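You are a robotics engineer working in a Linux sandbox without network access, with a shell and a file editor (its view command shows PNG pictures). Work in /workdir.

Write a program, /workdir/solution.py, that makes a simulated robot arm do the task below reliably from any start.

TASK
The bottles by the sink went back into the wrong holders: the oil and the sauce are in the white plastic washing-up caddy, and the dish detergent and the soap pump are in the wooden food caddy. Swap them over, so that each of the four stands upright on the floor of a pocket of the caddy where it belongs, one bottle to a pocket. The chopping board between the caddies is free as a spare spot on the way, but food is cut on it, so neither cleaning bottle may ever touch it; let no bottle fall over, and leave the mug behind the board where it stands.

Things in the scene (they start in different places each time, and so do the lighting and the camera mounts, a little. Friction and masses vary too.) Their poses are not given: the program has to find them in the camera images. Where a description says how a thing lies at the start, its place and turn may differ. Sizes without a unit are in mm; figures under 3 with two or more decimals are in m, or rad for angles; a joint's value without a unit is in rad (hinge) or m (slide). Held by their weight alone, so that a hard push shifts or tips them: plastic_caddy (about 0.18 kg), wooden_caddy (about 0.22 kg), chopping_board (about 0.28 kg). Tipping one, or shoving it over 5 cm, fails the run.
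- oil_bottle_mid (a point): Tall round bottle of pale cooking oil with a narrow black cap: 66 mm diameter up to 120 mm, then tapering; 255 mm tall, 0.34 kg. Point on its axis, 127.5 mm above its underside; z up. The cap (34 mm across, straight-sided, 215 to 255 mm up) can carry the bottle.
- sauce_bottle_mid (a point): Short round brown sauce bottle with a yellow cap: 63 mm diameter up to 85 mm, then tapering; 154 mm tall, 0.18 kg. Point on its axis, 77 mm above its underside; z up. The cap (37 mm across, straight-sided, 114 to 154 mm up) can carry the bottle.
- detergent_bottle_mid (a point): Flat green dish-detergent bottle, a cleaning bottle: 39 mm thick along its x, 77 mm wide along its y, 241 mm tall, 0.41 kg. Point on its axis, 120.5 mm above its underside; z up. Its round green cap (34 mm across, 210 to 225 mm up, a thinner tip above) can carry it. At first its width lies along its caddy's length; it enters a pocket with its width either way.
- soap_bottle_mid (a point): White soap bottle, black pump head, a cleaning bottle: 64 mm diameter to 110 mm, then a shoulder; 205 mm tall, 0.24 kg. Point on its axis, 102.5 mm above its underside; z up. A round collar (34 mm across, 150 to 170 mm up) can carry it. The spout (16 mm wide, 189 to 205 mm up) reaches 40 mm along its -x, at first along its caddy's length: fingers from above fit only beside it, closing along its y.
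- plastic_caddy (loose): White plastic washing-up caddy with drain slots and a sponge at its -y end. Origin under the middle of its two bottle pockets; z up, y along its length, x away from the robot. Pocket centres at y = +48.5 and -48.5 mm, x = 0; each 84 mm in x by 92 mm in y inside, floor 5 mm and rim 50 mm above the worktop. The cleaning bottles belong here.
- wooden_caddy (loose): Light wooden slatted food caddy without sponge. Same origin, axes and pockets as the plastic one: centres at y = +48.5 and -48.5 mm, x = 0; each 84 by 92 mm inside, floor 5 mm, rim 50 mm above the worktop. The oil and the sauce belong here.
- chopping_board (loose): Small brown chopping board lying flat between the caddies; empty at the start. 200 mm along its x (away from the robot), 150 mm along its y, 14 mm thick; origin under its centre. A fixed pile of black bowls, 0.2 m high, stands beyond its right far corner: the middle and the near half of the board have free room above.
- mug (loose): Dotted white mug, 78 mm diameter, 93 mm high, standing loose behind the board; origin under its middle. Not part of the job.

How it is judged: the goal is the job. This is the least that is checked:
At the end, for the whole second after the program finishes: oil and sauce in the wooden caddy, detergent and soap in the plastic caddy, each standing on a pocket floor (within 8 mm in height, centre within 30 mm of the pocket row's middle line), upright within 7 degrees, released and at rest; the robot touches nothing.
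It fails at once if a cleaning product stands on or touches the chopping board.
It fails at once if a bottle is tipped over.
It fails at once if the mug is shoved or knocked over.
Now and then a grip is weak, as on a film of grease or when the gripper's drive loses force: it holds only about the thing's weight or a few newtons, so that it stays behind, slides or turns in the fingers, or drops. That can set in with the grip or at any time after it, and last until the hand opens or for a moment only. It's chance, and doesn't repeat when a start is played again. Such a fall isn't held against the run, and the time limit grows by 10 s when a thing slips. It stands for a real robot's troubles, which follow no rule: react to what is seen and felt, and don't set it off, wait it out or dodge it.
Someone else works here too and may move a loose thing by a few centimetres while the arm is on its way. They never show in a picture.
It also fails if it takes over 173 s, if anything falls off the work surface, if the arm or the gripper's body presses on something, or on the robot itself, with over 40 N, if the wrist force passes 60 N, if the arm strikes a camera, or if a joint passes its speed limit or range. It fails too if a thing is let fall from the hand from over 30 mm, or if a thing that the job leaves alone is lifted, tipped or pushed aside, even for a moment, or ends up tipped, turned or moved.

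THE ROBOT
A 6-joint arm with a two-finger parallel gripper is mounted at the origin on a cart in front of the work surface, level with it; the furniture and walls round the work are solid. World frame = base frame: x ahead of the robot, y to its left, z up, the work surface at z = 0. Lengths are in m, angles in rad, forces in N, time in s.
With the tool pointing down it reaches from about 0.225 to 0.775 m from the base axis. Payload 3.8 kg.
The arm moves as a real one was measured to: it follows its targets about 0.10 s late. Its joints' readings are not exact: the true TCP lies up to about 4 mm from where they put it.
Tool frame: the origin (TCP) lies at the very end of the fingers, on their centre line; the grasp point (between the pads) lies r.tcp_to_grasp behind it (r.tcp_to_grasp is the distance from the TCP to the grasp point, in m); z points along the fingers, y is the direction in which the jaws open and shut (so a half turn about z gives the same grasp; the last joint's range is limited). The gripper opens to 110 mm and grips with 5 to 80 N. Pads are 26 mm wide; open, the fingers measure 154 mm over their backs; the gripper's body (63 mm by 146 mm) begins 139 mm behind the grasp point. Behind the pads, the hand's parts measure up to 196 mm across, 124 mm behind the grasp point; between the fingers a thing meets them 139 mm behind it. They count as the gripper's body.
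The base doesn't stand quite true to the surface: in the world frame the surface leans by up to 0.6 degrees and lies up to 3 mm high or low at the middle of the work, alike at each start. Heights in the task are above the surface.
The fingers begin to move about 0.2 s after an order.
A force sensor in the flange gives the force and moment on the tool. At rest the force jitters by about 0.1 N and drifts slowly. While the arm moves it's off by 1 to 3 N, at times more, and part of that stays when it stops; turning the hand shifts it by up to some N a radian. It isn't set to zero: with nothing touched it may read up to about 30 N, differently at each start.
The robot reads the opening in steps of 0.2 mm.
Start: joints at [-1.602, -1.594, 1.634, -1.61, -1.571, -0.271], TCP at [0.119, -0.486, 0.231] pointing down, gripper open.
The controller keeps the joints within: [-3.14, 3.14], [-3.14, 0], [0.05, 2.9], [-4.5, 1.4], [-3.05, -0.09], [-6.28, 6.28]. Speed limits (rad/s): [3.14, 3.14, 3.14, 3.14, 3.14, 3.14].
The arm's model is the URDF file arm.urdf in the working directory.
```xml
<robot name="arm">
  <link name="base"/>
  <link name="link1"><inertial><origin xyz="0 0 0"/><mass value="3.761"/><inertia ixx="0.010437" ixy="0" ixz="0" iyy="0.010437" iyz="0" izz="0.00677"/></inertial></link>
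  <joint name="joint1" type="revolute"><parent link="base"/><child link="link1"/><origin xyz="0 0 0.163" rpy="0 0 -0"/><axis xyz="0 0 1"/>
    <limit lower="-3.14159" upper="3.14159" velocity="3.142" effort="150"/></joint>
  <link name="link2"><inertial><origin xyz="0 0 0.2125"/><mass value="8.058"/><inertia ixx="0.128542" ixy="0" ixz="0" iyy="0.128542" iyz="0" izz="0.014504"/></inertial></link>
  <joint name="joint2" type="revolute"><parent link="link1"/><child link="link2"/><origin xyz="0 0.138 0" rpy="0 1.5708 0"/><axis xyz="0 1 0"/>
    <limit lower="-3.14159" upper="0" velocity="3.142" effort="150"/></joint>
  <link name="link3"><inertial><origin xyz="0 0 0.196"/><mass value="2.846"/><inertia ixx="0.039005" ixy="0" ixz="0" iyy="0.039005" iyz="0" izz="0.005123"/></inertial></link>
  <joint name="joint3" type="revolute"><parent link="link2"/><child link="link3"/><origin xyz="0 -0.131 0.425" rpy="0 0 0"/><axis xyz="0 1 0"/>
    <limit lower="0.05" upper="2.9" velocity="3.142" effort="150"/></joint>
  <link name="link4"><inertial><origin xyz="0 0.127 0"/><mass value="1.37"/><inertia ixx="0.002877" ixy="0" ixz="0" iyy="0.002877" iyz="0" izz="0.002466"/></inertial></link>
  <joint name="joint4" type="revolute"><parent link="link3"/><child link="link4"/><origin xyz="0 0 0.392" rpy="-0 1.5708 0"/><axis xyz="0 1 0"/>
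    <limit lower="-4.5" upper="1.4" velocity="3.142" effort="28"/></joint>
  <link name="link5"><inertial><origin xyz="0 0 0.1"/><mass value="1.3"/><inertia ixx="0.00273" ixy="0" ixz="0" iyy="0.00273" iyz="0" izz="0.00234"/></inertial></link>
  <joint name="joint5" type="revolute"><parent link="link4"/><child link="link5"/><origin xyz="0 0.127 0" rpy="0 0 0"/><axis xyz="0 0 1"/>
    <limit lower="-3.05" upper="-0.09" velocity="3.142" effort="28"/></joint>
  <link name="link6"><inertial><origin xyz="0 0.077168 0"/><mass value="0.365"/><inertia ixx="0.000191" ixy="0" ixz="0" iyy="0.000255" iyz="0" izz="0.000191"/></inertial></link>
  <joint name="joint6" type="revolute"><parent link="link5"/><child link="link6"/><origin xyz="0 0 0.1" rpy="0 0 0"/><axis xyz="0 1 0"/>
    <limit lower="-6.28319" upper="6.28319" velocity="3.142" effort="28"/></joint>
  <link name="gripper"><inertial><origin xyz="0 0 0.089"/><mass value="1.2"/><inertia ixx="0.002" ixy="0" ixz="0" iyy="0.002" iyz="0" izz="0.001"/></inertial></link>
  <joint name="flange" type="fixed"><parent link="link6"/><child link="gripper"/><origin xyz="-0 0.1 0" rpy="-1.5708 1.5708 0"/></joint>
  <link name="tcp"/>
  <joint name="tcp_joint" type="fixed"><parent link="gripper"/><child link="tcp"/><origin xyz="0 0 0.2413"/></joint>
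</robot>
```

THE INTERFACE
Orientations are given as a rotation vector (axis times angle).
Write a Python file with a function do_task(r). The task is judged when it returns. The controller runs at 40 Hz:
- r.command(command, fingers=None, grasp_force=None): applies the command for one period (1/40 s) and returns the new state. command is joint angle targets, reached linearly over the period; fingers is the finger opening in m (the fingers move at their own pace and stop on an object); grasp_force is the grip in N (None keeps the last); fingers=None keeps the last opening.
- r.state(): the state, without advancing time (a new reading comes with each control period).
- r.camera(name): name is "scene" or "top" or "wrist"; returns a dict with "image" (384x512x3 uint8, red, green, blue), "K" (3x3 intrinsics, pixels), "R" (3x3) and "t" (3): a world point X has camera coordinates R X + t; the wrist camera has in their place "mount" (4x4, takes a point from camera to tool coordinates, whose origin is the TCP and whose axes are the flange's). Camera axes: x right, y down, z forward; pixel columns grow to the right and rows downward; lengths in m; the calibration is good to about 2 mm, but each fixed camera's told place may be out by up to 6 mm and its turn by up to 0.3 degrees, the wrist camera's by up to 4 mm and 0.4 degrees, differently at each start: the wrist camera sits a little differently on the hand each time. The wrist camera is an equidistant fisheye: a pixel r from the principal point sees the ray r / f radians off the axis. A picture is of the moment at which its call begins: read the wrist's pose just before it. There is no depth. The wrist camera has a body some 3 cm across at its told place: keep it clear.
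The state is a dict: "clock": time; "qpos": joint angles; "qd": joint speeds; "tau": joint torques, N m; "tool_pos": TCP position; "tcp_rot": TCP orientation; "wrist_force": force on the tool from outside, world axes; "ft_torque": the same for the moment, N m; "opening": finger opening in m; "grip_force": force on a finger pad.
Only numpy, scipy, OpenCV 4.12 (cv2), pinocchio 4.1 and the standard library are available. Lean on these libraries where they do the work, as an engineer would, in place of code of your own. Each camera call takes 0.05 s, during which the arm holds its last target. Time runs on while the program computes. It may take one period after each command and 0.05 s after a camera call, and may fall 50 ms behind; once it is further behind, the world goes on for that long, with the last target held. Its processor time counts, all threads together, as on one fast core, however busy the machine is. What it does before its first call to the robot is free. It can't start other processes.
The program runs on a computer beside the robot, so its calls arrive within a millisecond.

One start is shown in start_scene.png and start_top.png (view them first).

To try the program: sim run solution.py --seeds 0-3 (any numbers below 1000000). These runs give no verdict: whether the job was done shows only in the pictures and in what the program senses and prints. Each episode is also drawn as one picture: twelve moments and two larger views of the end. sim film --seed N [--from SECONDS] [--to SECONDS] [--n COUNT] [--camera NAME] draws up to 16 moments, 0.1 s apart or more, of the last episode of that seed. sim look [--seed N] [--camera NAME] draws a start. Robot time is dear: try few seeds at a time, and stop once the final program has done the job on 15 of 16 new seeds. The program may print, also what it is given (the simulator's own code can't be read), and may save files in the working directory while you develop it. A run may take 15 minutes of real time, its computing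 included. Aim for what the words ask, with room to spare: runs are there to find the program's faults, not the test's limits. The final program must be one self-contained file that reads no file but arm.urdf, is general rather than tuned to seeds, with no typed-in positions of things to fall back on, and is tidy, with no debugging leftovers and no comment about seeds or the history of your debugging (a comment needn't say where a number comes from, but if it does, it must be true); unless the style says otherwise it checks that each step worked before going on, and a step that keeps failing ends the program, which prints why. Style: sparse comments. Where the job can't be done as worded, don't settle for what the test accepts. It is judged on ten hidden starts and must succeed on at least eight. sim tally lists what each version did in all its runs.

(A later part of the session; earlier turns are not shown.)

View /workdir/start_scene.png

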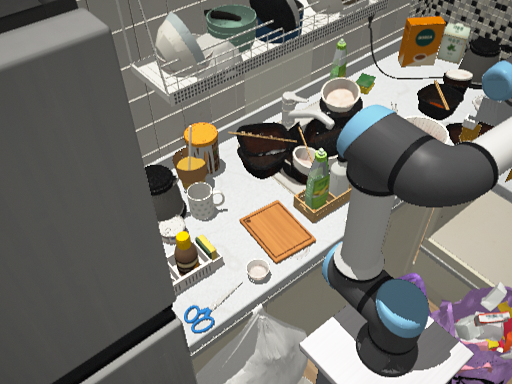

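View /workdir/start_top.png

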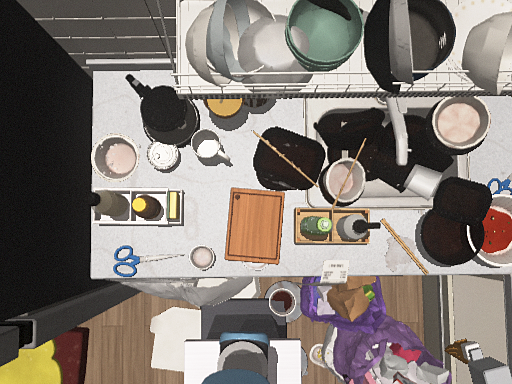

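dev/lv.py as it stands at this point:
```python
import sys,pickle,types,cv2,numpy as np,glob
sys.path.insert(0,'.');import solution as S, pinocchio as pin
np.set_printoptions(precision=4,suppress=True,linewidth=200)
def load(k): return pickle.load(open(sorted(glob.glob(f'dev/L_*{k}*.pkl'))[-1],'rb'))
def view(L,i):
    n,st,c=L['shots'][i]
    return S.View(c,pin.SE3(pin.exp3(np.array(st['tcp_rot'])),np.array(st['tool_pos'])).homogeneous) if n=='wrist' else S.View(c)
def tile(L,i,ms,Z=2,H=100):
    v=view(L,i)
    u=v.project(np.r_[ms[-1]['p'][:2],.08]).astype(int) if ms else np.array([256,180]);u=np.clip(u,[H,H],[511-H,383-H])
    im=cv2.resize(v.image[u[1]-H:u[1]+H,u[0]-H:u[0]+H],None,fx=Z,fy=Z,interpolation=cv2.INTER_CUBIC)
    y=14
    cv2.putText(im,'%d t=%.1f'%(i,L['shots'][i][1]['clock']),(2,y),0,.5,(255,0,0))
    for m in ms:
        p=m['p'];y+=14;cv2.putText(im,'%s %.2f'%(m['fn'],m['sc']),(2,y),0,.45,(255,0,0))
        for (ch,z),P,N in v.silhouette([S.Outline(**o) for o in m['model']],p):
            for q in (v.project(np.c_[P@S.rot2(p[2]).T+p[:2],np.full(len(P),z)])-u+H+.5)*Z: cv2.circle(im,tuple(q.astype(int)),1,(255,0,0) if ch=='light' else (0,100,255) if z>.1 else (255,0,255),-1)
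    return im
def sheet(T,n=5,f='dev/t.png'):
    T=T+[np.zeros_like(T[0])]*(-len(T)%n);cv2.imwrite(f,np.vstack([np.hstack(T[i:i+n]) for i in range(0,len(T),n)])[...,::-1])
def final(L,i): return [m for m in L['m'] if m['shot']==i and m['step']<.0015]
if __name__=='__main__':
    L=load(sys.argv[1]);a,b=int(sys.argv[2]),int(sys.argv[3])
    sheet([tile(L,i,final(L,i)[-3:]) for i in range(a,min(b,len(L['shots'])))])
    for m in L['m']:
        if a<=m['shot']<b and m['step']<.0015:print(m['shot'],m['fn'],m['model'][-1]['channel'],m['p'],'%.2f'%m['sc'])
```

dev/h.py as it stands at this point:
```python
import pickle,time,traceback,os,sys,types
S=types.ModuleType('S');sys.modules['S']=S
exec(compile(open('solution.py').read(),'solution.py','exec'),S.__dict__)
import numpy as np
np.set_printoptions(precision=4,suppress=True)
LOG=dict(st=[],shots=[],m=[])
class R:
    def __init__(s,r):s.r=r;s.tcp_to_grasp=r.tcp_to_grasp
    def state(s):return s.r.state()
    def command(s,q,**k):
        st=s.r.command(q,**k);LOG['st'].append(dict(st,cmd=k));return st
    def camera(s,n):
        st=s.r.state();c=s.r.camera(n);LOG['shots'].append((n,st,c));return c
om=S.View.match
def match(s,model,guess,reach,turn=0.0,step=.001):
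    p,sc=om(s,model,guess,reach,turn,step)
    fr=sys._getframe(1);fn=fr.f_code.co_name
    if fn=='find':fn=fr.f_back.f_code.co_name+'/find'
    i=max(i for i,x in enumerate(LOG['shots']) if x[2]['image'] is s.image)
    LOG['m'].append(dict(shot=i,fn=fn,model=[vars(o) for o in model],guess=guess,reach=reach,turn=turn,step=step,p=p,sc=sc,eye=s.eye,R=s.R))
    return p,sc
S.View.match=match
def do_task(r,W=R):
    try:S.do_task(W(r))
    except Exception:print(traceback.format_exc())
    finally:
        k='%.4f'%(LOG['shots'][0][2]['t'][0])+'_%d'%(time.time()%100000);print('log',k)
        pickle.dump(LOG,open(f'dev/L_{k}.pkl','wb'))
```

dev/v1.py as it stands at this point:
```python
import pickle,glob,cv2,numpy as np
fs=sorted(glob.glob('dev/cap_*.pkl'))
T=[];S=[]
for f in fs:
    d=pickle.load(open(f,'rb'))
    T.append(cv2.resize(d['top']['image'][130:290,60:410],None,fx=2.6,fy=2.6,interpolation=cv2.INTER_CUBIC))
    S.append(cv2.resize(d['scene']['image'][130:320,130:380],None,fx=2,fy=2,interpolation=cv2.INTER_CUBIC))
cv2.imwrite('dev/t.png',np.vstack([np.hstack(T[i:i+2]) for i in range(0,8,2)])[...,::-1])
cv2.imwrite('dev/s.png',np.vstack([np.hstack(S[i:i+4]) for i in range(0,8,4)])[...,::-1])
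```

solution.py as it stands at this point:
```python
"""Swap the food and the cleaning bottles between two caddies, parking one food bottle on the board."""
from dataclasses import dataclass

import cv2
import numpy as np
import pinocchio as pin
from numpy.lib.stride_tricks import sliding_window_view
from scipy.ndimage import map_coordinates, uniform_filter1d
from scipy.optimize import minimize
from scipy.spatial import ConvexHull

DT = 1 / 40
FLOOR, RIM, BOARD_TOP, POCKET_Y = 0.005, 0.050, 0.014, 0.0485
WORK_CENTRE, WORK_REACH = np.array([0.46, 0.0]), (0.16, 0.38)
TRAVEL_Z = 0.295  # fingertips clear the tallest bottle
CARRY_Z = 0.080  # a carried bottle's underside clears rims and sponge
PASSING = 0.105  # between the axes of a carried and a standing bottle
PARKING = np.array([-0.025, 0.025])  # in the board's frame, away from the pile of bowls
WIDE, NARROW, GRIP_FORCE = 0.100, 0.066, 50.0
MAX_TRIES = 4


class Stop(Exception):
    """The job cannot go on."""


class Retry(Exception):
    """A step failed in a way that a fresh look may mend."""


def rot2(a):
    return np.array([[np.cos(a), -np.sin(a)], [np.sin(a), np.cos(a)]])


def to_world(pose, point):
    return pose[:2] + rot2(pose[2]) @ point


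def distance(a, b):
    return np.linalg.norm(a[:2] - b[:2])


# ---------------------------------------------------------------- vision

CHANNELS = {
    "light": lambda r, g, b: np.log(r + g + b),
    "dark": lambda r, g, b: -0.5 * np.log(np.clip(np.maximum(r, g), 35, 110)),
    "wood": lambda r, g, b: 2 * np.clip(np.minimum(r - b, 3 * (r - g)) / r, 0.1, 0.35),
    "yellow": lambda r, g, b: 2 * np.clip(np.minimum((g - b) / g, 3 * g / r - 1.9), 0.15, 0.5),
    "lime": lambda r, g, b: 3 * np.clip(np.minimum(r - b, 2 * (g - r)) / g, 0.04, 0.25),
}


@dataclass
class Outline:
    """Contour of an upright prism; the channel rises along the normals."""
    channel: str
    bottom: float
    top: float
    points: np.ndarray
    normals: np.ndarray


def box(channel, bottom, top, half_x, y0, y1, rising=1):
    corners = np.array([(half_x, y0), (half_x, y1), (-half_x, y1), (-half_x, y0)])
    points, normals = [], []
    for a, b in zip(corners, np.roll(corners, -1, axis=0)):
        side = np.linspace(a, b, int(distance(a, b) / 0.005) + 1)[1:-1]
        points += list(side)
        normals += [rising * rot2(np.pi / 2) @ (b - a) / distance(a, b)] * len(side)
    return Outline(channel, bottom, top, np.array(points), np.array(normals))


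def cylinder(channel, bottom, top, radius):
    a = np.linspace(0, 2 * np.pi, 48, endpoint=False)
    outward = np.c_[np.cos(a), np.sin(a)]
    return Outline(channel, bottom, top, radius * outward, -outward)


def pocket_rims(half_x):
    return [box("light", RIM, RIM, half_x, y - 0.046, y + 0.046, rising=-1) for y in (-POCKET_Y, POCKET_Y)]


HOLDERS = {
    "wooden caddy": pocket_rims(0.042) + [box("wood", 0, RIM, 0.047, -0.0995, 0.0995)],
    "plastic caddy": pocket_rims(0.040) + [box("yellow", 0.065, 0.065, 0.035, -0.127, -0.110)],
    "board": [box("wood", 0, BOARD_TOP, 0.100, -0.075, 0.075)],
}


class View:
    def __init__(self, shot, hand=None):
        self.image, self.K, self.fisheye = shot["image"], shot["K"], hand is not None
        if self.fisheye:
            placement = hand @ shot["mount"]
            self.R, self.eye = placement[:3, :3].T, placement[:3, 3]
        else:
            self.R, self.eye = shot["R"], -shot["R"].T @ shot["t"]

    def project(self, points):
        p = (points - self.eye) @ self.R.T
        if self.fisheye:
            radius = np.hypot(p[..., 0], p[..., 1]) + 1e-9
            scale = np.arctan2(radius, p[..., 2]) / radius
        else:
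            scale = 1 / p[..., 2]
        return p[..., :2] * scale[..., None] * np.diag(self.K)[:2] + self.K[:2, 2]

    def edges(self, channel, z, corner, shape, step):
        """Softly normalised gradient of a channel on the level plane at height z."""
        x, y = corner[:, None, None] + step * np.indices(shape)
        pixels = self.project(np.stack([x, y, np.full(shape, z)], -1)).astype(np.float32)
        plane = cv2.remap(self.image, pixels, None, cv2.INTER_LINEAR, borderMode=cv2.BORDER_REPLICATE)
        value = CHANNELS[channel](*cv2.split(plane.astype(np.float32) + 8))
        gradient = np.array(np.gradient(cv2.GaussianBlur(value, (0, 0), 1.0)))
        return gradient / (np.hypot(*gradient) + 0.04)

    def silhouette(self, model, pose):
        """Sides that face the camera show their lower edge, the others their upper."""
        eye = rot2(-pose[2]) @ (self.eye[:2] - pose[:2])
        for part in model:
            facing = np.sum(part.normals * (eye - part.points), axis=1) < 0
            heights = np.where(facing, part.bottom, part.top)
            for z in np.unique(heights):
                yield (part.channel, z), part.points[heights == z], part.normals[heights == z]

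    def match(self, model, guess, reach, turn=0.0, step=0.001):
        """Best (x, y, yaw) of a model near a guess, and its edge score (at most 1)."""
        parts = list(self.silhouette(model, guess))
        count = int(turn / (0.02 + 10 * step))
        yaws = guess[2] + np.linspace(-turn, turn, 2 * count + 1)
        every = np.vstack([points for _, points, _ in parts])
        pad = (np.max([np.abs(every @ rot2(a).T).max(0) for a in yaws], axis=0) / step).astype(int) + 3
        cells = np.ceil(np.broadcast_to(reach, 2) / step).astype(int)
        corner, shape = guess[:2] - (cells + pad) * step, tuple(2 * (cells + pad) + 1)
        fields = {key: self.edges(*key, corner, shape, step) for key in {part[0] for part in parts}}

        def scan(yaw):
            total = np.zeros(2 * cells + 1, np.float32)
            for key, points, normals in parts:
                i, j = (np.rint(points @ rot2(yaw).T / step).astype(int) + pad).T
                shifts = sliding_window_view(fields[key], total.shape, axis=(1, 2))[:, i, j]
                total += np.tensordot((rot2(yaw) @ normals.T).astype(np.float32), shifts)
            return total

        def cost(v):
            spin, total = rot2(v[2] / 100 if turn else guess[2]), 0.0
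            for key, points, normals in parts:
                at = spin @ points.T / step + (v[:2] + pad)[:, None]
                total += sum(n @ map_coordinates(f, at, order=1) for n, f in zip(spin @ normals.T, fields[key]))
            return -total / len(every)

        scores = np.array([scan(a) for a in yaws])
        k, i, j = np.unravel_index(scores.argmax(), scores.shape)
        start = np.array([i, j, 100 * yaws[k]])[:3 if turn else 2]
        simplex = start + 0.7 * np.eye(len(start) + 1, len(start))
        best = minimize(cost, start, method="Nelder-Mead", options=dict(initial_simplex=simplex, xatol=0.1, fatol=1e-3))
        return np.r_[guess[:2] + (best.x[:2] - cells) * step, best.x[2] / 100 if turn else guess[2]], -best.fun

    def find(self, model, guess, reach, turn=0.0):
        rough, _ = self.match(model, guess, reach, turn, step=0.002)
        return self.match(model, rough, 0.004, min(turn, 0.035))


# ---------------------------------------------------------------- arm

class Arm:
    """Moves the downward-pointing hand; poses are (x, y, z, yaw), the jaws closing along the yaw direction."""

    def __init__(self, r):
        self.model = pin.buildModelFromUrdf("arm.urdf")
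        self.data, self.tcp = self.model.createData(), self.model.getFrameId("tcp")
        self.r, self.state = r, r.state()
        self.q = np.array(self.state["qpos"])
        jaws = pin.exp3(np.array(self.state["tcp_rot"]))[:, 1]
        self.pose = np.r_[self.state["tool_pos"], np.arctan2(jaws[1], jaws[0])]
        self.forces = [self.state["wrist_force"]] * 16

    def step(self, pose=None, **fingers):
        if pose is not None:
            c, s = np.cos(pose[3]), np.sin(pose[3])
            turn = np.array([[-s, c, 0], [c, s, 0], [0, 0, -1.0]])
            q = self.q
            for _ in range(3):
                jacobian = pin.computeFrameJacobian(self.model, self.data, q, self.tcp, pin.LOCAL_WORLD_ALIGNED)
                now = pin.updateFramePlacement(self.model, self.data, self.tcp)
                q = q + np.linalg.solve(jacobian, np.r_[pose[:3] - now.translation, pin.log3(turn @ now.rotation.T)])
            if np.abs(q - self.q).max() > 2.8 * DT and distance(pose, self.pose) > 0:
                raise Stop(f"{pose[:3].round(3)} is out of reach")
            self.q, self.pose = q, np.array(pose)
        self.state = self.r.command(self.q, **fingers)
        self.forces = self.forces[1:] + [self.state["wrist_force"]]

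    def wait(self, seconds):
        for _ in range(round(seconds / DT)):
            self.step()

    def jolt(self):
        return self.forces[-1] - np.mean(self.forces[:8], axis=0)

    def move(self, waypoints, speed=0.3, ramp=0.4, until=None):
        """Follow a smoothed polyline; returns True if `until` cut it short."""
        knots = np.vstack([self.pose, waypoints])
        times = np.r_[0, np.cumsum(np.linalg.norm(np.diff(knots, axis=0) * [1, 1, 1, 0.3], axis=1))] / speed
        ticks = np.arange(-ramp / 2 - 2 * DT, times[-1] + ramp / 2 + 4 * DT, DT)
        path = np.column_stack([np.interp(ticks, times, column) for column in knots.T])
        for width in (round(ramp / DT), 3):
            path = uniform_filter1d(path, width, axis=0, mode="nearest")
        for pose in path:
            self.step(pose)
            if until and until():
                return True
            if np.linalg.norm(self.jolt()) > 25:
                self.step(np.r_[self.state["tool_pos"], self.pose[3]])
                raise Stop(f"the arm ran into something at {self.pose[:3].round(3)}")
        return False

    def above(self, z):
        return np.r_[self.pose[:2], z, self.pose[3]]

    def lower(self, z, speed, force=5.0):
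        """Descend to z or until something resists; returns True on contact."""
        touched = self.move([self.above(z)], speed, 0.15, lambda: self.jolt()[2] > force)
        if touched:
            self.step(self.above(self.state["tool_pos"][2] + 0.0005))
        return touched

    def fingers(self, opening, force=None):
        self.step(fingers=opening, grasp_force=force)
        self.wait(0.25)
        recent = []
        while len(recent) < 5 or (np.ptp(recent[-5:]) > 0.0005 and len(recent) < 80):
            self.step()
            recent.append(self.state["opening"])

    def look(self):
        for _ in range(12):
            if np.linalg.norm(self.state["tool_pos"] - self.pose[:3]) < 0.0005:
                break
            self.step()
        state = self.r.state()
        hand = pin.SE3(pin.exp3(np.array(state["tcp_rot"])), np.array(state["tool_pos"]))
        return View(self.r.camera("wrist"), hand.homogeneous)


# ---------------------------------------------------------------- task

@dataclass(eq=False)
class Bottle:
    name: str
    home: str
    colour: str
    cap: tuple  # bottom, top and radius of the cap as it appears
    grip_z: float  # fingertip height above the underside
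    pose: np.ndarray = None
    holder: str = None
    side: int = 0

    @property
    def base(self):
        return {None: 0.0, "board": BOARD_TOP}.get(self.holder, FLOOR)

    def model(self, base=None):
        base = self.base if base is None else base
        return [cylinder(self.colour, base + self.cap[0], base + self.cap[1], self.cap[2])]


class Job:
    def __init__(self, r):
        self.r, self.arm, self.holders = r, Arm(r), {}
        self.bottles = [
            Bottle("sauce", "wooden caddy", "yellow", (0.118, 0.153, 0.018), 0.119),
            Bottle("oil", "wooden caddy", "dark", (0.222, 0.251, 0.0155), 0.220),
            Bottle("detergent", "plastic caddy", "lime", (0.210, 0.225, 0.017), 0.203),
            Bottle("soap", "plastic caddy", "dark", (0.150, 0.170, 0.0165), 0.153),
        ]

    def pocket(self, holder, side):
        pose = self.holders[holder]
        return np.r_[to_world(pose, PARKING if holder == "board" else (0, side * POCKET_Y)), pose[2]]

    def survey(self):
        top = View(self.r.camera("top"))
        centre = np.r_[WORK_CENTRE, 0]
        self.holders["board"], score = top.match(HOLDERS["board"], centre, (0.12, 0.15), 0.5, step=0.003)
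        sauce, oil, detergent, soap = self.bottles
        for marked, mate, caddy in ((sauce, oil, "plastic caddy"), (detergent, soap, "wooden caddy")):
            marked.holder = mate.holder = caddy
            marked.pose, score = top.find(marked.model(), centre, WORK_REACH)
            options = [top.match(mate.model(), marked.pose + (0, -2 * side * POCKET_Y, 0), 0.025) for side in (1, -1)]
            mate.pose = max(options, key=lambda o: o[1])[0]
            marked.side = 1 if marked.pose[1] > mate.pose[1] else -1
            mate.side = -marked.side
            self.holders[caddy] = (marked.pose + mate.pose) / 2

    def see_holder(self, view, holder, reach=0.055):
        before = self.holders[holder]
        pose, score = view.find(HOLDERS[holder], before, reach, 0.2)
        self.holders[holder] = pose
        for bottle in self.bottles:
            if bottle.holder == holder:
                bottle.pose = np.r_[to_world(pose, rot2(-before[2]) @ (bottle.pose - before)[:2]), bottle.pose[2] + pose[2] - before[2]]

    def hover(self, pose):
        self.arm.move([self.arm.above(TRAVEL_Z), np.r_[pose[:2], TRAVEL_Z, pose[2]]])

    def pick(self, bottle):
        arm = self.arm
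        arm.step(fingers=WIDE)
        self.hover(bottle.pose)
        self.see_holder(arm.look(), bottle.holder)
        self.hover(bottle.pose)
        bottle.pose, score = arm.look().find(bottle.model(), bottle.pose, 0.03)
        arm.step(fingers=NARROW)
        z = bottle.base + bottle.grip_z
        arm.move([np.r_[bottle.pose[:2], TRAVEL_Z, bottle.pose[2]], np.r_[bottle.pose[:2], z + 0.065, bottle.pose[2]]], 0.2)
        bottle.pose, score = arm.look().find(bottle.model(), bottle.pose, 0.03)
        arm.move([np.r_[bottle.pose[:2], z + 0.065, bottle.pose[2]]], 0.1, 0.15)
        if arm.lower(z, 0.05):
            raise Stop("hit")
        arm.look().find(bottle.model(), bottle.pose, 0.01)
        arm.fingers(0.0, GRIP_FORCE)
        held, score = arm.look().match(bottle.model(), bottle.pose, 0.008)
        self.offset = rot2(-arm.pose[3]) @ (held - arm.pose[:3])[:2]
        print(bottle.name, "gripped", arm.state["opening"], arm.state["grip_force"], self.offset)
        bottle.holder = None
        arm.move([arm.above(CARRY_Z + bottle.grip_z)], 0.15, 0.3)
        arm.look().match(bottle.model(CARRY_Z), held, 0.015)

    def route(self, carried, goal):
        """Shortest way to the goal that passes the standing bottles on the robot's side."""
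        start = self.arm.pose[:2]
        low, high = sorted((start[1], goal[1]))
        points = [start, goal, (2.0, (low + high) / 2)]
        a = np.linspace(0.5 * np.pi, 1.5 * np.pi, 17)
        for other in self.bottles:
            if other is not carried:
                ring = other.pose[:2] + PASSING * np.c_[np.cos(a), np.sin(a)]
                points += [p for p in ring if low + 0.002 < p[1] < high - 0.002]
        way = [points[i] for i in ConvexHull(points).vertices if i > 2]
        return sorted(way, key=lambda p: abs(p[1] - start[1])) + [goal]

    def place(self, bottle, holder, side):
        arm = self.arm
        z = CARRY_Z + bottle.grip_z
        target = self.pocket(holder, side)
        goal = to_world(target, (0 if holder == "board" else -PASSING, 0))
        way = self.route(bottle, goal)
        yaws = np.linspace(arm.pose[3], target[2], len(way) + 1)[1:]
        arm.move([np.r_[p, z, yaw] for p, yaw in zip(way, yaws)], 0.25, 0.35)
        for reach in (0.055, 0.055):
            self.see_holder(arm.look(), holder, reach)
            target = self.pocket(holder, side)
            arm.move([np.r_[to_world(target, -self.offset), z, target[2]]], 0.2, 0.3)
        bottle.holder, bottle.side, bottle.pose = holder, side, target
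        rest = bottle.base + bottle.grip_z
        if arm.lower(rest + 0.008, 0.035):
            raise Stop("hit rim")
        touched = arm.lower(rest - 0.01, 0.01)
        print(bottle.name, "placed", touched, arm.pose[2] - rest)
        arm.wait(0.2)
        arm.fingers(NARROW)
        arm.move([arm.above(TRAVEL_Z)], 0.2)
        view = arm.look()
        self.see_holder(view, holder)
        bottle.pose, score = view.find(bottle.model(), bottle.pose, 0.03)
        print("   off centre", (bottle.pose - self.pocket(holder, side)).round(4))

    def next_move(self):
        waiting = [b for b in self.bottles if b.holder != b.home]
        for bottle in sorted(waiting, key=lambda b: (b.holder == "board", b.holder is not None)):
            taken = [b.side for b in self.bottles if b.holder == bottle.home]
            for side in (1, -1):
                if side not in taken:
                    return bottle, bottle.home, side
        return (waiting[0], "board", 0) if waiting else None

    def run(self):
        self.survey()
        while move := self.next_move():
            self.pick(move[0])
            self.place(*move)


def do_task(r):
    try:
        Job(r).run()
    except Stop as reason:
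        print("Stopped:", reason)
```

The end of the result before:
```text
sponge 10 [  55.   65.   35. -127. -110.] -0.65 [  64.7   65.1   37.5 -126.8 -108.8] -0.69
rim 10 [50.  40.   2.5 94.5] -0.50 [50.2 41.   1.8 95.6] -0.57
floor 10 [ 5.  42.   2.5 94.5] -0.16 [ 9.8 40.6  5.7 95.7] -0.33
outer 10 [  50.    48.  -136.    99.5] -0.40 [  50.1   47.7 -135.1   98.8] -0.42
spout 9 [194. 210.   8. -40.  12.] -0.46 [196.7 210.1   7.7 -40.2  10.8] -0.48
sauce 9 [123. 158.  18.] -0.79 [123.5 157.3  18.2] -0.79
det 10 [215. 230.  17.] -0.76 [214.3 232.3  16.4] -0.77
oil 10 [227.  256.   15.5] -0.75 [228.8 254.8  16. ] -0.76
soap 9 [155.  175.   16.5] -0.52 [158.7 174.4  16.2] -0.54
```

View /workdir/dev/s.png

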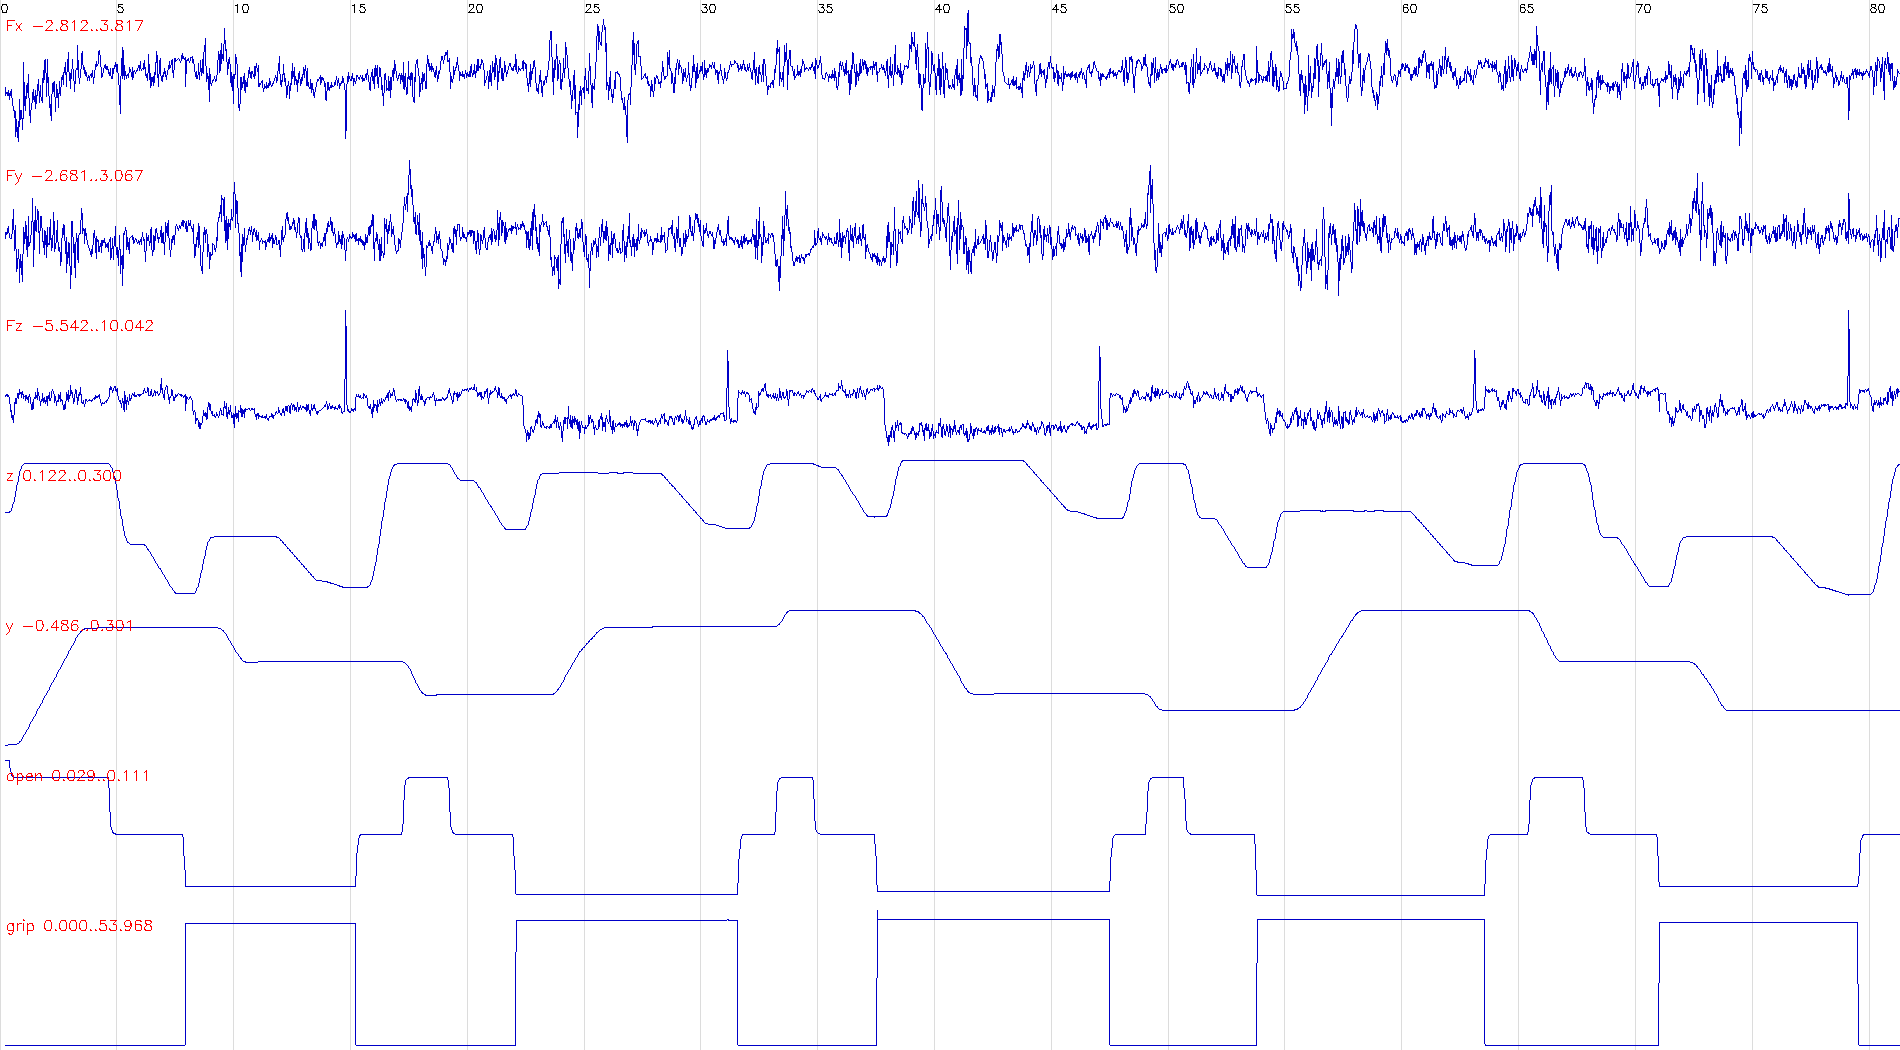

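```bash
cd /workdir; python - <<'E'
s=open('solution.py').read()
a=s.index('@dataclass\nclass Outline');b=s.index('class View:')
s=s[:a]+'''@dataclass
class Outline:
    """Level contour across which a channel rises along the normals.

    It lies at height `near` where the camera is behind the normal and at `far` elsewhere (None: hidden).
    """
    channel: str
    near: float
    far: float
    points: np.ndarray
    normals: np.ndarray


def box(channel, near, far, half_x, y0, y1, inward=1, spacing=0.005):
    corners = np.array([(half_x, y0), (half_x, y1), (-half_x, y1), (-half_x, y0)])
    points, normals = [], []
    for a, b in zip(corners, np.roll(corners, -1, axis=0)):
        side = np.linspace(a, b, int(distance(a, b) / spacing) + 1)[1:-1]
        points += list(side)
        normals += [inward * rot2(np.pi / 2) @ (b - a) / distance(a, b)] * len(side)
    return Outline(channel, near, far, np.array(points), np.array(normals))


def cylinder(channel, bottom, top, radius):
    a = np.linspace(0, 2 * np.pi, 48, endpoint=False)
    outward = np.c_[np.cos(a), np.sin(a)]
    return Outline(channel, bottom, top, radius * outward, -outward)


def pockets(channel, near, far, half_x, inward):
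    return [box(channel, near, far, half_x, y - 0.0465, y + 0.0465, inward) for y in (-POCKET_Y, POCKET_Y)]


HOLDERS = {
    "wooden caddy": pockets("light", RIM, RIM, 0.042, -1) + [box("wood", 0, RIM, 0.047, -0.0995, 0.0995)],
    "plastic caddy": pockets("light", RIM, RIM, 0.041, -1) + [
        box("light", RIM, None, 0.0477, -0.135, 0.099),
        box("yellow", 0.065, 0.065, 0.0375, -0.127, -0.109, spacing=0.002)],
    "board": [box("wood", 0, BOARD_TOP, 0.100, -0.075, 0.075)],
}


'''+s[b:]
a=s.index('    def silhouette');b=s.index('    def match')
s=s[:a]+'''    def silhouette(self, model, pose):
        eye = rot2(-pose[2]) @ (self.eye[:2] - pose[:2])
        for part in model:
            behind = np.sum(part.normals * (eye - part.points), axis=1) < 0
            for z, chosen in ((part.near, behind), (part.far, ~behind)):
                if z is not None and chosen.any():
                    yield (part.channel, z), part.points[chosen], part.normals[chosen]

'''+s[b:]
open('solution.py','w').write(s)
E
sed -i 's/S.Outline(\*\*o)/S.Outline(*o.values())/' dev/lv.py
cat > dev/mg.py <<'E'
exec(open('dev/lv.py').read().split("if __name__")[0])
import re
src=open('solution.py').read().replace("        k, i, j = np.unravel","        self.scores=scores/len(every)\n        k, i, j = np.unravel")
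S=types.ModuleType('S2');sys.modules['S2']=S;exec(src,S.__dict__)
def second(v,d=4):
    s=v.scores.max(0).copy();i,j=np.unravel_index(s.argmax(),s.shape);m=s.max();s[max(0,i-d):i+d+1,max(0,j-d):j+d+1]=0;return m,s.max()
B=S.box;RIM=.05
base=S.HOLDERS['plastic caddy']
var={'base':base,'floor':base+S.pockets('light',None,.008,.041,1),'sp':base[:2]+base[3:],'fl+bot':base+S.pockets('light',None,.008,.041,1)+[B('light',None,0.0,.047,-.135,.099,-1)],
 'green':base+[B('light',.065,.065,.0375,-.109,-.100,-1,.003)]}
print(list(var))
for k in sys.argv[1:]:
    L=load(k)
    for m in L['m']:
        if m['step']==.002 and m['model'][-1]['channel']=='yellow' and len(m['model'])>1:
            v=view(L,m['shot']);o=''
            for n,mod in var.items():
                p,sc=v.match(mod,m['guess'],.055,.2,.002);a,b=second(v);o+=' | %5.1f %5.1f %.2f %.2f'%(*(p-m['guess'])[:2]*1e3,a,b/a)
            print(k,m['shot'],o)
E
OMP_NUM_THREADS=1 python dev/mg.py 17902 17947
```

```text
['base', 'floor', 'sp', 'fl+bot', 'green']
17902 1  |   1.9  -4.5 0.56 0.71 |   1.6  -4.6 0.38 0.81 |   1.9  -4.5 0.56 0.71 |   1.6  -4.6 0.38 0.81 |   1.9  -3.9 0.52 0.74
17902 16  |   0.4   0.8 0.63 0.58 |   0.6   0.4 0.59 0.50 |   0.5   0.7 0.58 0.65 |   0.2   0.4 0.59 0.56 |   0.3   1.7 0.63 0.56
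17902 17  |   0.5  -0.4 0.60 0.60 |   0.5  -0.4 0.42 0.75 |   0.5  -0.4 0.60 0.60 |   0.5  -0.4 0.42 0.75 |   0.7   0.0 0.58 0.66
17902 18  |   0.2  -0.4 0.63 0.63 |   0.0  -0.5 0.42 0.73 |   0.2  -0.4 0.63 0.63 |   0.0  -0.5 0.42 0.73 |   0.3   0.2 0.61 0.68
17902 19  |  -0.4   0.9 0.55 0.56 |  -0.6   0.9 0.39 0.64 |  -0.4   0.9 0.55 0.56 |  -0.6   0.9 0.39 0.64 |  -0.4   0.7 0.59 0.65
17902 34  |   0.6   1.3 0.44 0.63 |   0.6   1.6 0.44 0.63 |   0.3   1.4 0.41 0.61 |   1.0   2.0 0.43 0.67 |   0.6   1.2 0.49 0.60
17902 35  |   0.4  38.0 0.34 0.88 |   0.5  37.7 0.25 0.87 |   0.4  38.0 0.34 0.88 |   0.5  37.7 0.25 0.87 |   0.5  37.6 0.39 0.88
17947 1  |  -7.0   5.9 0.65 0.59 |  -7.2   6.0 0.58 0.55 |  -7.0   5.9 0.65 0.59 |  -7.2   6.0 0.58 0.55 |  -7.0   5.0 0.60 0.68
17947 16  |  -0.5   0.2 0.49 0.58 |  -0.7   0.1 0.47 0.64 |  -0.5   0.3 0.47 0.63 |  -0.8   0.1 0.45 0.67 |  -0.7   0.1 0.54 0.62
17947 17  |  -1.2   1.7 0.38 0.67 |   1.0   1.0 0.33 0.66 |  -1.2   1.7 0.38 0.67 |   1.0   1.0 0.33 0.66 |  -1.2   1.5 0.46 0.73
17947 18  |   1.0  -1.0 0.56 0.69 |   1.0  -1.0 0.47 0.64 |   1.0  -1.0 0.56 0.69 |   1.0  -1.0 0.47 0.64 |   1.0  -1.1 0.61 0.69
17947 19  |   1.0  -0.5 0.52 0.63 |   1.0  -0.3 0.34 0.77 |   1.0  -0.5 0.52 0.63 |   1.0  -0.3 0.34 0.77 |   1.0  -0.0 0.58 0.69
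17947 34  |  -0.8   0.9 0.59 0.61 |  -0.7   0.5 0.49 0.62 |  -0.9   0.9 0.54 0.76 |  -0.6   0.4 0.51 0.67 |  -0.9   1.0 0.59 0.66
17947 35  |   1.2   0.9 0.48 0.63 |   1.0   1.0 0.42 0.61 |   1.2   0.9 0.48 0.63 |   1.0   1.0 0.42 0.61 |   1.0   2.0 0.51 0.68
17947 36  |   1.0   0.0 0.56 0.65 |   1.0  -0.0 0.41 0.67 |   1.0   0.0 0.56 0.65 |   1.0  -0.0 0.41 0.67 |   1.0   0.1 0.61 0.71
```

```bash
cd /workdir; python - <<'E'
s=open('solution.py').read()
a=s.index('# ---------------------------------------------------------------- arm')
s=s[:a]+'''# ---------------------------------------------------------------- arm

class Arm:
    """Moves the downward-pointing hand; poses are (x, y, z, yaw), the jaws closing along the yaw direction."""

    def __init__(self, r):
        self.model = pin.buildModelFromUrdf("arm.urdf")
        self.data, self.tcp = self.model.createData(), self.model.getFrameId("tcp")
        self.r, self.state = r, r.state()
        self.q = np.array(self.state["qpos"])
        jaws = pin.exp3(np.array(self.state["tcp_rot"]))[:, 1]
        self.pose = np.r_[self.state["tool_pos"], np.arctan2(jaws[1], jaws[0])]
        self.history = deque([self.state] * 16, maxlen=16)

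    def solve(self, pose):
        c, s = np.cos(pose[3]), np.sin(pose[3])
        turn, q = np.array([[-s, c, 0], [c, s, 0], [0, 0, -1.0]]), self.q
        for _ in range(3):
            jacobian = pin.computeFrameJacobian(self.model, self.data, q, self.tcp, pin.LOCAL_WORLD_ALIGNED)
            now = pin.updateFramePlacement(self.model, self.data, self.tcp)
            q = q + np.linalg.solve(jacobian, np.r_[pose[:3] - now.translation, pin.log3(turn @ now.rotation.T)])
        if np.abs(q - self.q).max() > 2.8 * DT:
            raise Stop(f"{pose[:3].round(3)} is out of reach")
        return q

    def step(self, pose=None, **fingers):
        if pose is not None:
            self.q, self.pose = self.solve(pose), np.array(pose)
        self.state = self.r.command(self.q, **fingers)
        self.history.append(self.state)

    def wait(self, seconds):
        for _ in range(round(seconds / DT)):
            self.step()

    def recent(self, key):
        return np.array([state[key] for state in self.history])

    def jolt(self):
        forces = self.recent("wrist_force")
        return forces[-1] - forces[:8].mean(axis=0)

    def holding(self):
        return self.state["opening"] > 0.005 and self.recent("grip_force")[-4:].max() > 0.3

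    def move(self, waypoints, speed=0.3, ramp=0.4, until=None, braking=0.0):
        """Follow a smoothed polyline; returns True if `until` cut it short."""
        knots = np.vstack([self.pose, waypoints])
        times = np.r_[0, np.cumsum(np.linalg.norm(np.diff(knots, axis=0) * [1, 1, 1, 0.3], axis=1))] / speed
        ticks = np.arange(-ramp / 2 - DT, times[-1] + ramp / 2 + 3 * DT, DT)
        path = np.column_stack([np.interp(ticks, times, column) for column in knots.T])
        for width in (round(ramp / DT), 3):
            path = uniform_filter1d(path, width, axis=0, mode="nearest")
        for i, pose in enumerate(path):
            self.step(pose)
            if np.linalg.norm(self.jolt()) > 25:
                raise Stop(f"the arm ran into something at {self.pose[:3].round(3)}")
            if until and until():
                for at in i + np.cumsum(np.linspace(1, 0, round(braking / DT))):
                    self.step(np.array([np.interp(at, range(len(path)), column) for column in path.T]))
                return True
        return False

    def at_height(self, z):
        return np.r_[self.pose[:2], z, self.pose[3]]

    def lower(self, z, speed):
        """Descend to z or until something resists; returns True on contact."""
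        touched = self.move([self.at_height(z)], speed, 0.15, lambda: self.jolt()[2] > TOUCH_FORCE)
        if touched:
            self.step(self.at_height(self.state["tool_pos"][2] + 0.0003))
        return touched

    def fingers(self, opening, force=None):
        self.step(fingers=opening, grasp_force=force)
        self.wait(0.35)
        for _ in range(60):
            if np.ptp(self.recent("opening")[-4:]) < 0.0005:
                break
            self.step()

    def look(self):
        for _ in range(12):
            if np.linalg.norm(self.state["tool_pos"] - self.pose[:3]) < 0.0005:
                break
            self.step()
        state = self.r.state()
        hand = pin.SE3(pin.exp3(np.array(state["tcp_rot"])), np.array(state["tool_pos"]))
        return View(self.r.camera("wrist"), hand.homogeneous)


# ---------------------------------------------------------------- task

@dataclass(eq=False)
class Bottle:
    name: str
    home: str
    colour: str
    cap: tuple  # bottom, top and radius as the camera sees them
    grip_z: float  # fingertip height above the underside
    spout: bool = False
    pose: np.ndarray = None
    holder: str = None
    side: int = 0

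    @property
    def base(self):
        return {None: 0.0, "board": BOARD_TOP}.get(self.holder, FLOOR)

    def model(self, base):
        bottom, top, radius = self.cap
        parts = [cylinder(self.colour, base + bottom, base + top, radius)]
        if self.spout:
            parts.append(box(self.colour, base + 0.191, base + 0.205, 0.0077, -0.040, 0.011, spacing=0.0025))
        return parts

    def find(self, view, guess, reach):
        if not self.spout:
            return view.find(self.model(self.base), guess, reach)
        fits = [view.find(self.model(self.base), guess + (0, 0, flip), reach, 0.4) for flip in (0, np.pi)]
        return max(fits, key=lambda fit: fit[1])


class Job:
    def __init__(self, r):
        self.r, self.arm, self.holders = r, Arm(r), {}
        self.bottles = [
            Bottle("sauce", "wooden caddy", "yellow", (0.118, 0.153, 0.018), 0.117),
            Bottle("oil", "wooden caddy", "dark", (0.223, 0.250, 0.016), 0.218),
            Bottle("detergent", "plastic caddy", "lime", (0.210, 0.226, 0.0166), 0.199),
            Bottle("soap", "plastic caddy", "dark", (0.153, 0.170, 0.0163), 0.149, spout=True),
        ]
        self.parked = None
        self.in_hand = np.zeros(3)  # the held bottle's pose in the hand's frame, as the camera sees it
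        self.sag = 0.0  # how far it has slid down between the fingers

    @property
    def hand(self):
        return self.arm.pose[[0, 1, 3]]

    def spot(self, holder, side):
        return compose(self.holders[holder], PARKING if holder == "board" else (0, side * POCKET_Y, 0))

    def hover(self, pose, z=TRAVEL_Z):
        above = np.r_[pose[:2], TRAVEL_Z, half_turn(pose[2])]
        self.arm.move([self.arm.at_height(TRAVEL_Z), above, np.r_[above[:2], z, above[3]]])

    def survey(self):
        top, middle = View(self.r.camera("top")), np.r_[WORK_CENTRE, 0]
        self.holders["board"], score = top.match(HOLDERS["board"], middle, (0.12, 0.15), 0.5, step=0.003)
        if score < HOLDER_SCORE:
            raise Stop("the chopping board is not to be seen")
        sauce, oil, detergent, soap = self.bottles
        for bright, dark in ((sauce, oil), (detergent, soap)):
            caddy = bright.holder = dark.holder = next(b.home for b in self.bottles if b.home != bright.home)
            cap, cap_score = bright.find(top, middle, WORK_REACH)
            fits = {side: top.find(HOLDERS[caddy], cap - (0, side * POCKET_Y, 0), 0.025, 0.25) for side in (1, -1)}
            side = max(fits, key=lambda s: fits[s][1])
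            self.holders[caddy], score = fits[side]
            if min(score, cap_score) < HOLDER_SCORE:
                raise Stop(f"the {bright.name} is not to be seen in the {caddy}")
            for bottle, bottle.side in ((bright, side), (dark, -side)):
                bottle.pose = self.spot(caddy, bottle.side)

    def track(self, view, holder, ignore=0.0):
        """Update a holder and the bottles in it; returns whether it was seen."""
        before = self.holders[holder]
        pose, score = view.find(HOLDERS[holder], before, 0.06, 0.3)
        if distance(pose, before) > 0.01:
            unmoved = view.match(HOLDERS[holder], before, 0.005, 0.035)
            if unmoved[1] > 0.8 * score:
                pose, score = unmoved
        if score > HOLDER_SCORE and distance(pose, before) >= ignore:
            self.holders[holder] = pose
            for bottle in self.bottles:
                if bottle.holder == holder:
                    bottle.pose = compose(pose, relative(before, bottle.pose))
        return score > HOLDER_SCORE

    def aim(self, bottle):
        """Look at a standing bottle; returns the hand pose that grips it."""
        view = self.arm.look()
        if bottle.holder:
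            self.track(view, bottle.holder)
        pose, score = bottle.find(view, bottle.pose, 0.03)
        if score < CAP_SCORE:
            raise Retry("it is not where it was")
        bottle.pose = pose
        # The jaws centre a cap, so the offset seen across them in the last grip is the camera's error.
        return compose(np.r_[pose[:2], half_turn(pose[2])], (-self.in_hand[0], 0, 0))

    def pick(self, bottle):
        arm, z = self.arm, bottle.base + bottle.grip_z
        arm.step(fingers=WIDE)
        self.hover(bottle.pose)
        grip = self.aim(bottle)
        arm.step(fingers=NARROW)
        self.hover(grip, z + 0.07)
        top = View(self.r.camera("top"))
        for holder in HOLDERS.keys() - {bottle.holder}:
            self.track(top, holder, ignore=0.018)
        grip = self.aim(bottle)
        arm.move([np.r_[grip[:2], z + 0.07, grip[2]]], 0.1, 0.15)
        if arm.lower(z, 0.05):
            raise Retry("the fingers met something on the way down")
        if distance(self.aim(bottle), grip) > 0.004:
            raise Retry("it was moved")
        arm.fingers(0.0, GRIP_FORCE)
        if not 0.024 < arm.state["opening"] < 0.042 or arm.state["grip_force"] < GRIP_FORCE / 2:
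            raise Retry("the grip is poor")
        pose, score = arm.look().match(bottle.model(bottle.base), bottle.pose, 0.006)
        if score < CAP_SCORE:
            raise Retry("its cap is not between the fingers")
        self.in_hand, self.sag = relative(self.hand, pose), 0.0
        arm.move([arm.at_height(CARRY_Z + bottle.grip_z)], 0.15, 0.3)
        self.check_hold(bottle)
        if self.sag > 0.005:
            self.set_down(bottle, bottle.base)
            raise Retry("it slid in the fingers")
        bottle.holder, bottle.side = None, 0

    def check_hold(self, bottle):
        """Make sure that the bottle is still held and measure its sag; returns the view."""
        view = self.arm.look()
        bottle.pose = compose(self.hand, self.in_hand)
        if not self.arm.holding():
            raise Retry("it slipped out of the fingers")
        base = self.arm.pose[2] - bottle.grip_z
        fits = {sag: view.match(bottle.model(base - sag), bottle.pose, 0.004) for sag in (0, 0.012, 0.024, 0.036)}
        sag = max(fits, key=lambda s: fits[s][1])
        pose, score = fits[sag]
        if score > CAP_SCORE:
            # The lower the cap hangs, the nearer it appears to the point below the camera.
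            eye = np.r_[view.eye[:2], self.hand[2]]
            depth = view.eye[2] - (base - sag + np.mean(bottle.cap[:2]))
            self.sag = sag + depth * (relative(eye, bottle.pose)[1] / relative(eye, pose)[1] - 1)
        return view

    def route(self, carried, goal):
        """Shortest way to the goal that passes the standing bottles on the robot's side."""
        start = self.hand[:2]
        low, high = sorted((start[1], goal[1]))
        points = [start, goal[:2], (2.0, low - 0.001), (2.0, high + 0.001)]
        a = np.linspace(0.5 * np.pi, 1.5 * np.pi, 17)
        for other in self.bottles:
            if other is not carried:
                ring = other.pose[:2] + PASSING * np.c_[np.cos(a), np.sin(a)]
                points += [p for p in ring if low < p[1] < high]
        way = [points[i] for i in ConvexHull(points).vertices if i > 3]
        return sorted(way, key=lambda p: abs(p[1] - start[1])) + [goal[:2]]

    def carry(self, bottle, goal, direct=False):
        """Take the held bottle to a goal, pausing whenever the fingers give; returns the view from there."""
        arm, goal = self.arm, compose(goal, (*-self.in_hand[:2], 0))
        for _ in range(MAX_TRIES):
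            z, opening = CARRY_Z + bottle.grip_z + max(self.sag, 0), arm.state["opening"]
            if z > arm.pose[2] + 0.005:
                arm.move([arm.at_height(z)], 0.1, 0.3)
            way = [goal[:2]] if direct else self.route(bottle, goal)
            length = np.cumsum(np.linalg.norm(np.diff([self.hand[:2]] + way, axis=0), axis=1))
            yaws = np.interp(length, (0, length[-1]), (self.hand[2], goal[2]))
            gave = arm.move([np.r_[p, arm.pose[2], yaw] for p, yaw in zip(way, yaws)], 0.25, 0.35,
                            lambda: arm.state["opening"] < opening - 0.005, braking=0.2)
            view = self.check_hold(bottle)
            if not gave:
                return view
        raise Stop(f"the {bottle.name} keeps sliding in the fingers")

    def set_down(self, bottle, base):
        """Lower the held bottle onto a surface; returns False if it is caught higher up."""
        arm = self.arm
        rest = base + bottle.grip_z + self.sag
        if arm.lower(rest + 0.009, 0.035):
            self.check_hold(bottle)
            return arm.pose[2] - bottle.grip_z - self.sag < base + 0.02
        arm.lower(rest - 0.009, 0.012)
        return True

    def place(self, bottle, holder, side):
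        arm = self.arm
        view = self.carry(bottle, compose(self.spot(holder, side), (0 if holder == "board" else -PASSING, 0, 0)))
        self.track(view, holder)
        # A bottle that has turned in the fingers hangs off along the caddy, so later tries shift that way.
        for shift in (0, 0, 0.008, -0.008, 0.016, -0.016):
            for _ in range(MAX_TRIES):
                target = compose(self.spot(holder, side), (0, shift, 0))
                seen = self.track(self.carry(bottle, target, direct=True), holder)
                if seen and distance(compose(self.spot(holder, side), (0, shift, 0)), target) < 0.002:
                    break
            else:
                raise Stop(f"the {holder} cannot be pinned down")
            if self.set_down(bottle, BOARD_TOP if holder == "board" else FLOOR):
                bottle.holder, bottle.side = holder, side
                return
            print(f"{bottle.name}: caught on the {holder}")
        raise Stop(f"the {bottle.name} does not go into the {holder}")

    def let_go(self):
        self.arm.wait(0.15)
        self.arm.fingers(NARROW)
        self.arm.move([self.arm.at_height(max(TRAVEL_Z, self.arm.pose[2]))], 0.2)
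        self.arm.step(fingers=WIDE)

    def locate(self, bottle):
        """Find where a bottle has come to stand, and on what."""
        guess = bottle.pose
        for offset, reach in (((0, 0), 0.03), ((0, 0), 0.08), ((-0.03, 0.07), 0.12), ((0, -0.07), 0.12)):
            x, y = np.clip(guess[:2] + offset, WORK_CENTRE - WORK_REACH, WORK_CENTRE + WORK_REACH)
            self.hover((x, y, guess[2]))
            view = self.arm.look()
            nearest = min(HOLDERS, key=lambda h: distance(self.holders[h], guess))
            self.track(view, nearest)
            pose, score = bottle.find(view, bottle.pose, reach)
            if score > CAP_SCORE:
                break
        else:
            raise Stop(f"the {bottle.name} is not to be seen standing")
        bottle.pose, bottle.holder, bottle.side = pose, None, 0
        for holder, frame in self.holders.items():
            x, y, _ = relative(frame, pose)
            if holder == "board":
                if abs(x) < 0.105 and abs(y) < 0.08:
                    bottle.holder = holder
            elif abs(x) < 0.028 and abs(abs(y) - POCKET_Y) < 0.025:
                bottle.holder, bottle.side = holder, int(np.sign(y))

    def next_move(self):
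        astray = [b for b in self.bottles if b.holder != b.home]
        for bottle in sorted(astray, key=lambda b: (b is self.parked, b.side != 0)):
            free = {1, -1} - {b.side for b in self.bottles if b.holder == bottle.home}
            if free:
                return bottle, bottle.home, max(free)
            if bottle.holder != "board" and bottle is self.parked:
                return bottle, "board", 0
        return None

    def run(self):
        self.survey()
        self.parked = self.bottles[0]
        failures = Counter()
        while move := self.next_move():
            bottle, holder, _ = move
            try:
                self.pick(bottle)
                self.place(*move)
            except Retry as trouble:
                print(f"{bottle.name}: {trouble}")
            self.let_go()
            self.locate(bottle)
            print(f"{bottle.name}: stands at the {bottle.holder or 'worktop'}")
            failures[bottle] += bottle.holder != holder
            if failures[bottle] >= MAX_TRIES:
                raise Stop(f"the {bottle.name} could not be brought to the {holder}")


def do_task(r):
    try:
        Job(r).run()
        print("All four bottles are in their caddies.")
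    except Stop as reason:
        print("Stopped:", reason)
'''
s=s.replace('from dataclasses','from collections import Counter, deque\nfrom dataclasses')
s=s.replace('''def to_world(pose, point):
    return pose[:2] + rot2(pose[2]) @ point
''','''def compose(frame, local):
    """Planar poses are (x, y, yaw)."""
    return frame + np.r_[rot2(frame[2]) @ local[:2], local[2]]


def relative(frame, pose):
    return np.r_[rot2(-frame[2]) @ (pose - frame)[:2], pose[2] - frame[2]]


def half_turn(yaw):
    return (yaw + np.pi / 2) % np.pi - np.pi / 2
''')
s=s.replace("PARKING = np.array([-0.025, 0.025])","PARKING = (-0.025, 0.025, 0)")
s=s.replace("WIDE, NARROW, GRIP_FORCE = 0.100, 0.066, 50.0\n","WIDE, NARROW = 0.100, 0.066\nGRIP_FORCE, TOUCH_FORCE = 40.0, 5.0\nHOLDER_SCORE, CAP_SCORE = 0.25, 0.35\n")
s=s.replace("(0.16, 0.38)","np.array([0.16, 0.35])")
s=s.replace('''            if bottle.holder != "board" and bottle is self.parked:
                return bottle, "board", 0
''','''            if bottle.holder != "board" and bottle is self.parked:
                return bottle, "board", 0
''')
open('solution.py','w').write(s)
E
python - <<'E'
s=open('/workdir/dev/h.py').read()
s=s.replace("def do_task(r,W=R):","""def wrap(n,f):
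    o=getattr(S.Job,n)
    def w(s,*a,**k):
        x=o(s,*a,**k);f(s,x,*a);return x
    setattr(S.Job,n,w)
LOG['ev']=[]
def ev(*a):LOG['ev'].append(' '.join(str(x) for x in a))
T=lambda s:'%.1f'%s.arm.state['clock']
wrap('check_hold',lambda s,x,b:ev(T(s),'hold',b.name,'sag %.1f'%(s.sag*1e3),s.in_hand*1e3,'open %.1f %.1f'%(s.arm.state['opening']*1e3,s.arm.state['grip_force'])))
wrap('set_down',lambda s,x,b,base:ev(T(s),'down',b.name,x,'%.1f'%((s.arm.pose[2]-b.grip_z-base)*1e3)))
wrap('locate',lambda s,x,b:ev(T(s),'locate',b.name,b.holder,S.relative(s.spot(b.holder,b.side),b.pose)*1e3 if b.holder else b.pose))
ot=S.Job.track
def track(s,v,h,**k):
    b=s.holders[h];x=ot(s,v,h,**k)
    if S.distance(b,s.holders[h])>.013:print('   MOVED',T(s),h,v.fisheye,(s.holders[h]-b),s.arm.pose)
    if not x:ev(T(s),'unseen',h,v.fisheye)
    return x
S.Job.track=track
def do_task(r,W=R):""")
open('/workdir/dev/h.py','w').write(s)
E
cat > dev/sv.py <<'E'
exec(open('dev/lv.py').read().split("if __name__")[0])
import time
class Fake:
    def __init__(s,d):s.d=d
    def state(s):return s.d['s']
    def camera(s,n):return s.d[n]
om=S.View.find
def find(s,*a,**k):
    x=om(s,*a,**k);print('%.2f'%x[1],end=' ');return x
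S.View.find=find
for f in sorted(glob.glob('dev/cap_*.pkl')):
    j=S.Job(Fake(pickle.load(open(f,'rb'))));t=time.time();j.survey();print(j.holders.values(),[b.side for b in j.bottles],'%.1f'%(time.time()-t))
E
OMP_NUM_THREADS=1 python dev/sv.py
```

```text
0.62 0.49 0.24 0.72 0.67 0.26 dict_values([array([ 0.454 , -0.0119,  0.0994]), array([0.5148, 0.2488, 0.0044]), array([ 0.4311, -0.2494, -0.0828])]) [1, -1, 1, -1] 1.3
0.69 0.22 0.40 0.79 0.54 0.25 dict_values([array([ 0.4675, -0.0267,  0.0808]), array([ 0.541 ,  0.2458, -0.0061]), array([ 0.4153, -0.2404,  0.0069])]) [-1, 1, 1, -1] 0.7
0.70 0.51 0.17 0.75 0.64 0.29 dict_values([array([ 0.5108, -0.0568, -0.1122]), array([ 0.5437,  0.1987, -0.0921]), array([ 0.4074, -0.2758, -0.1069])]) [1, -1, 1, -1] 0.6
0.73 0.55 0.25 0.77 0.66 0.32 dict_values([array([ 0.5338, -0.0312, -0.246 ]), array([ 0.3871, -0.2409, -0.0476]), array([ 0.5392,  0.2899, -0.0125])]) [1, -1, 1, -1] 0.8
0.70 0.33 0.15 0.76 0.50 0.27 dict_values([array([ 0.4823, -0.0294,  0.0137]), array([ 0.4956,  0.2464, -0.0957]), array([ 0.3745, -0.2761, -0.0062])]) [1, -1, 1, -1] 0.5
0.61 0.26 0.52 0.37 0.14 0.14 
Traceback (most recent call last):
  File "/workdir/dev/sv.py", line 12, in <module>
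    j=S.Job(Fake(pickle.load(open(f,'rb'))));t=time.time();j.survey();print(j.holders.values(),[b.side for b in j.bottles],'%.1f'%(time.time()-t))
                                                           ~~~~~~~~^^
  File "/workdir/solution.py", line 341, in survey
    raise Stop(f"the {bright.name} is not to be seen in the {caddy}")
solution.Stop: the detergent is not to be seen in the wooden caddy
```

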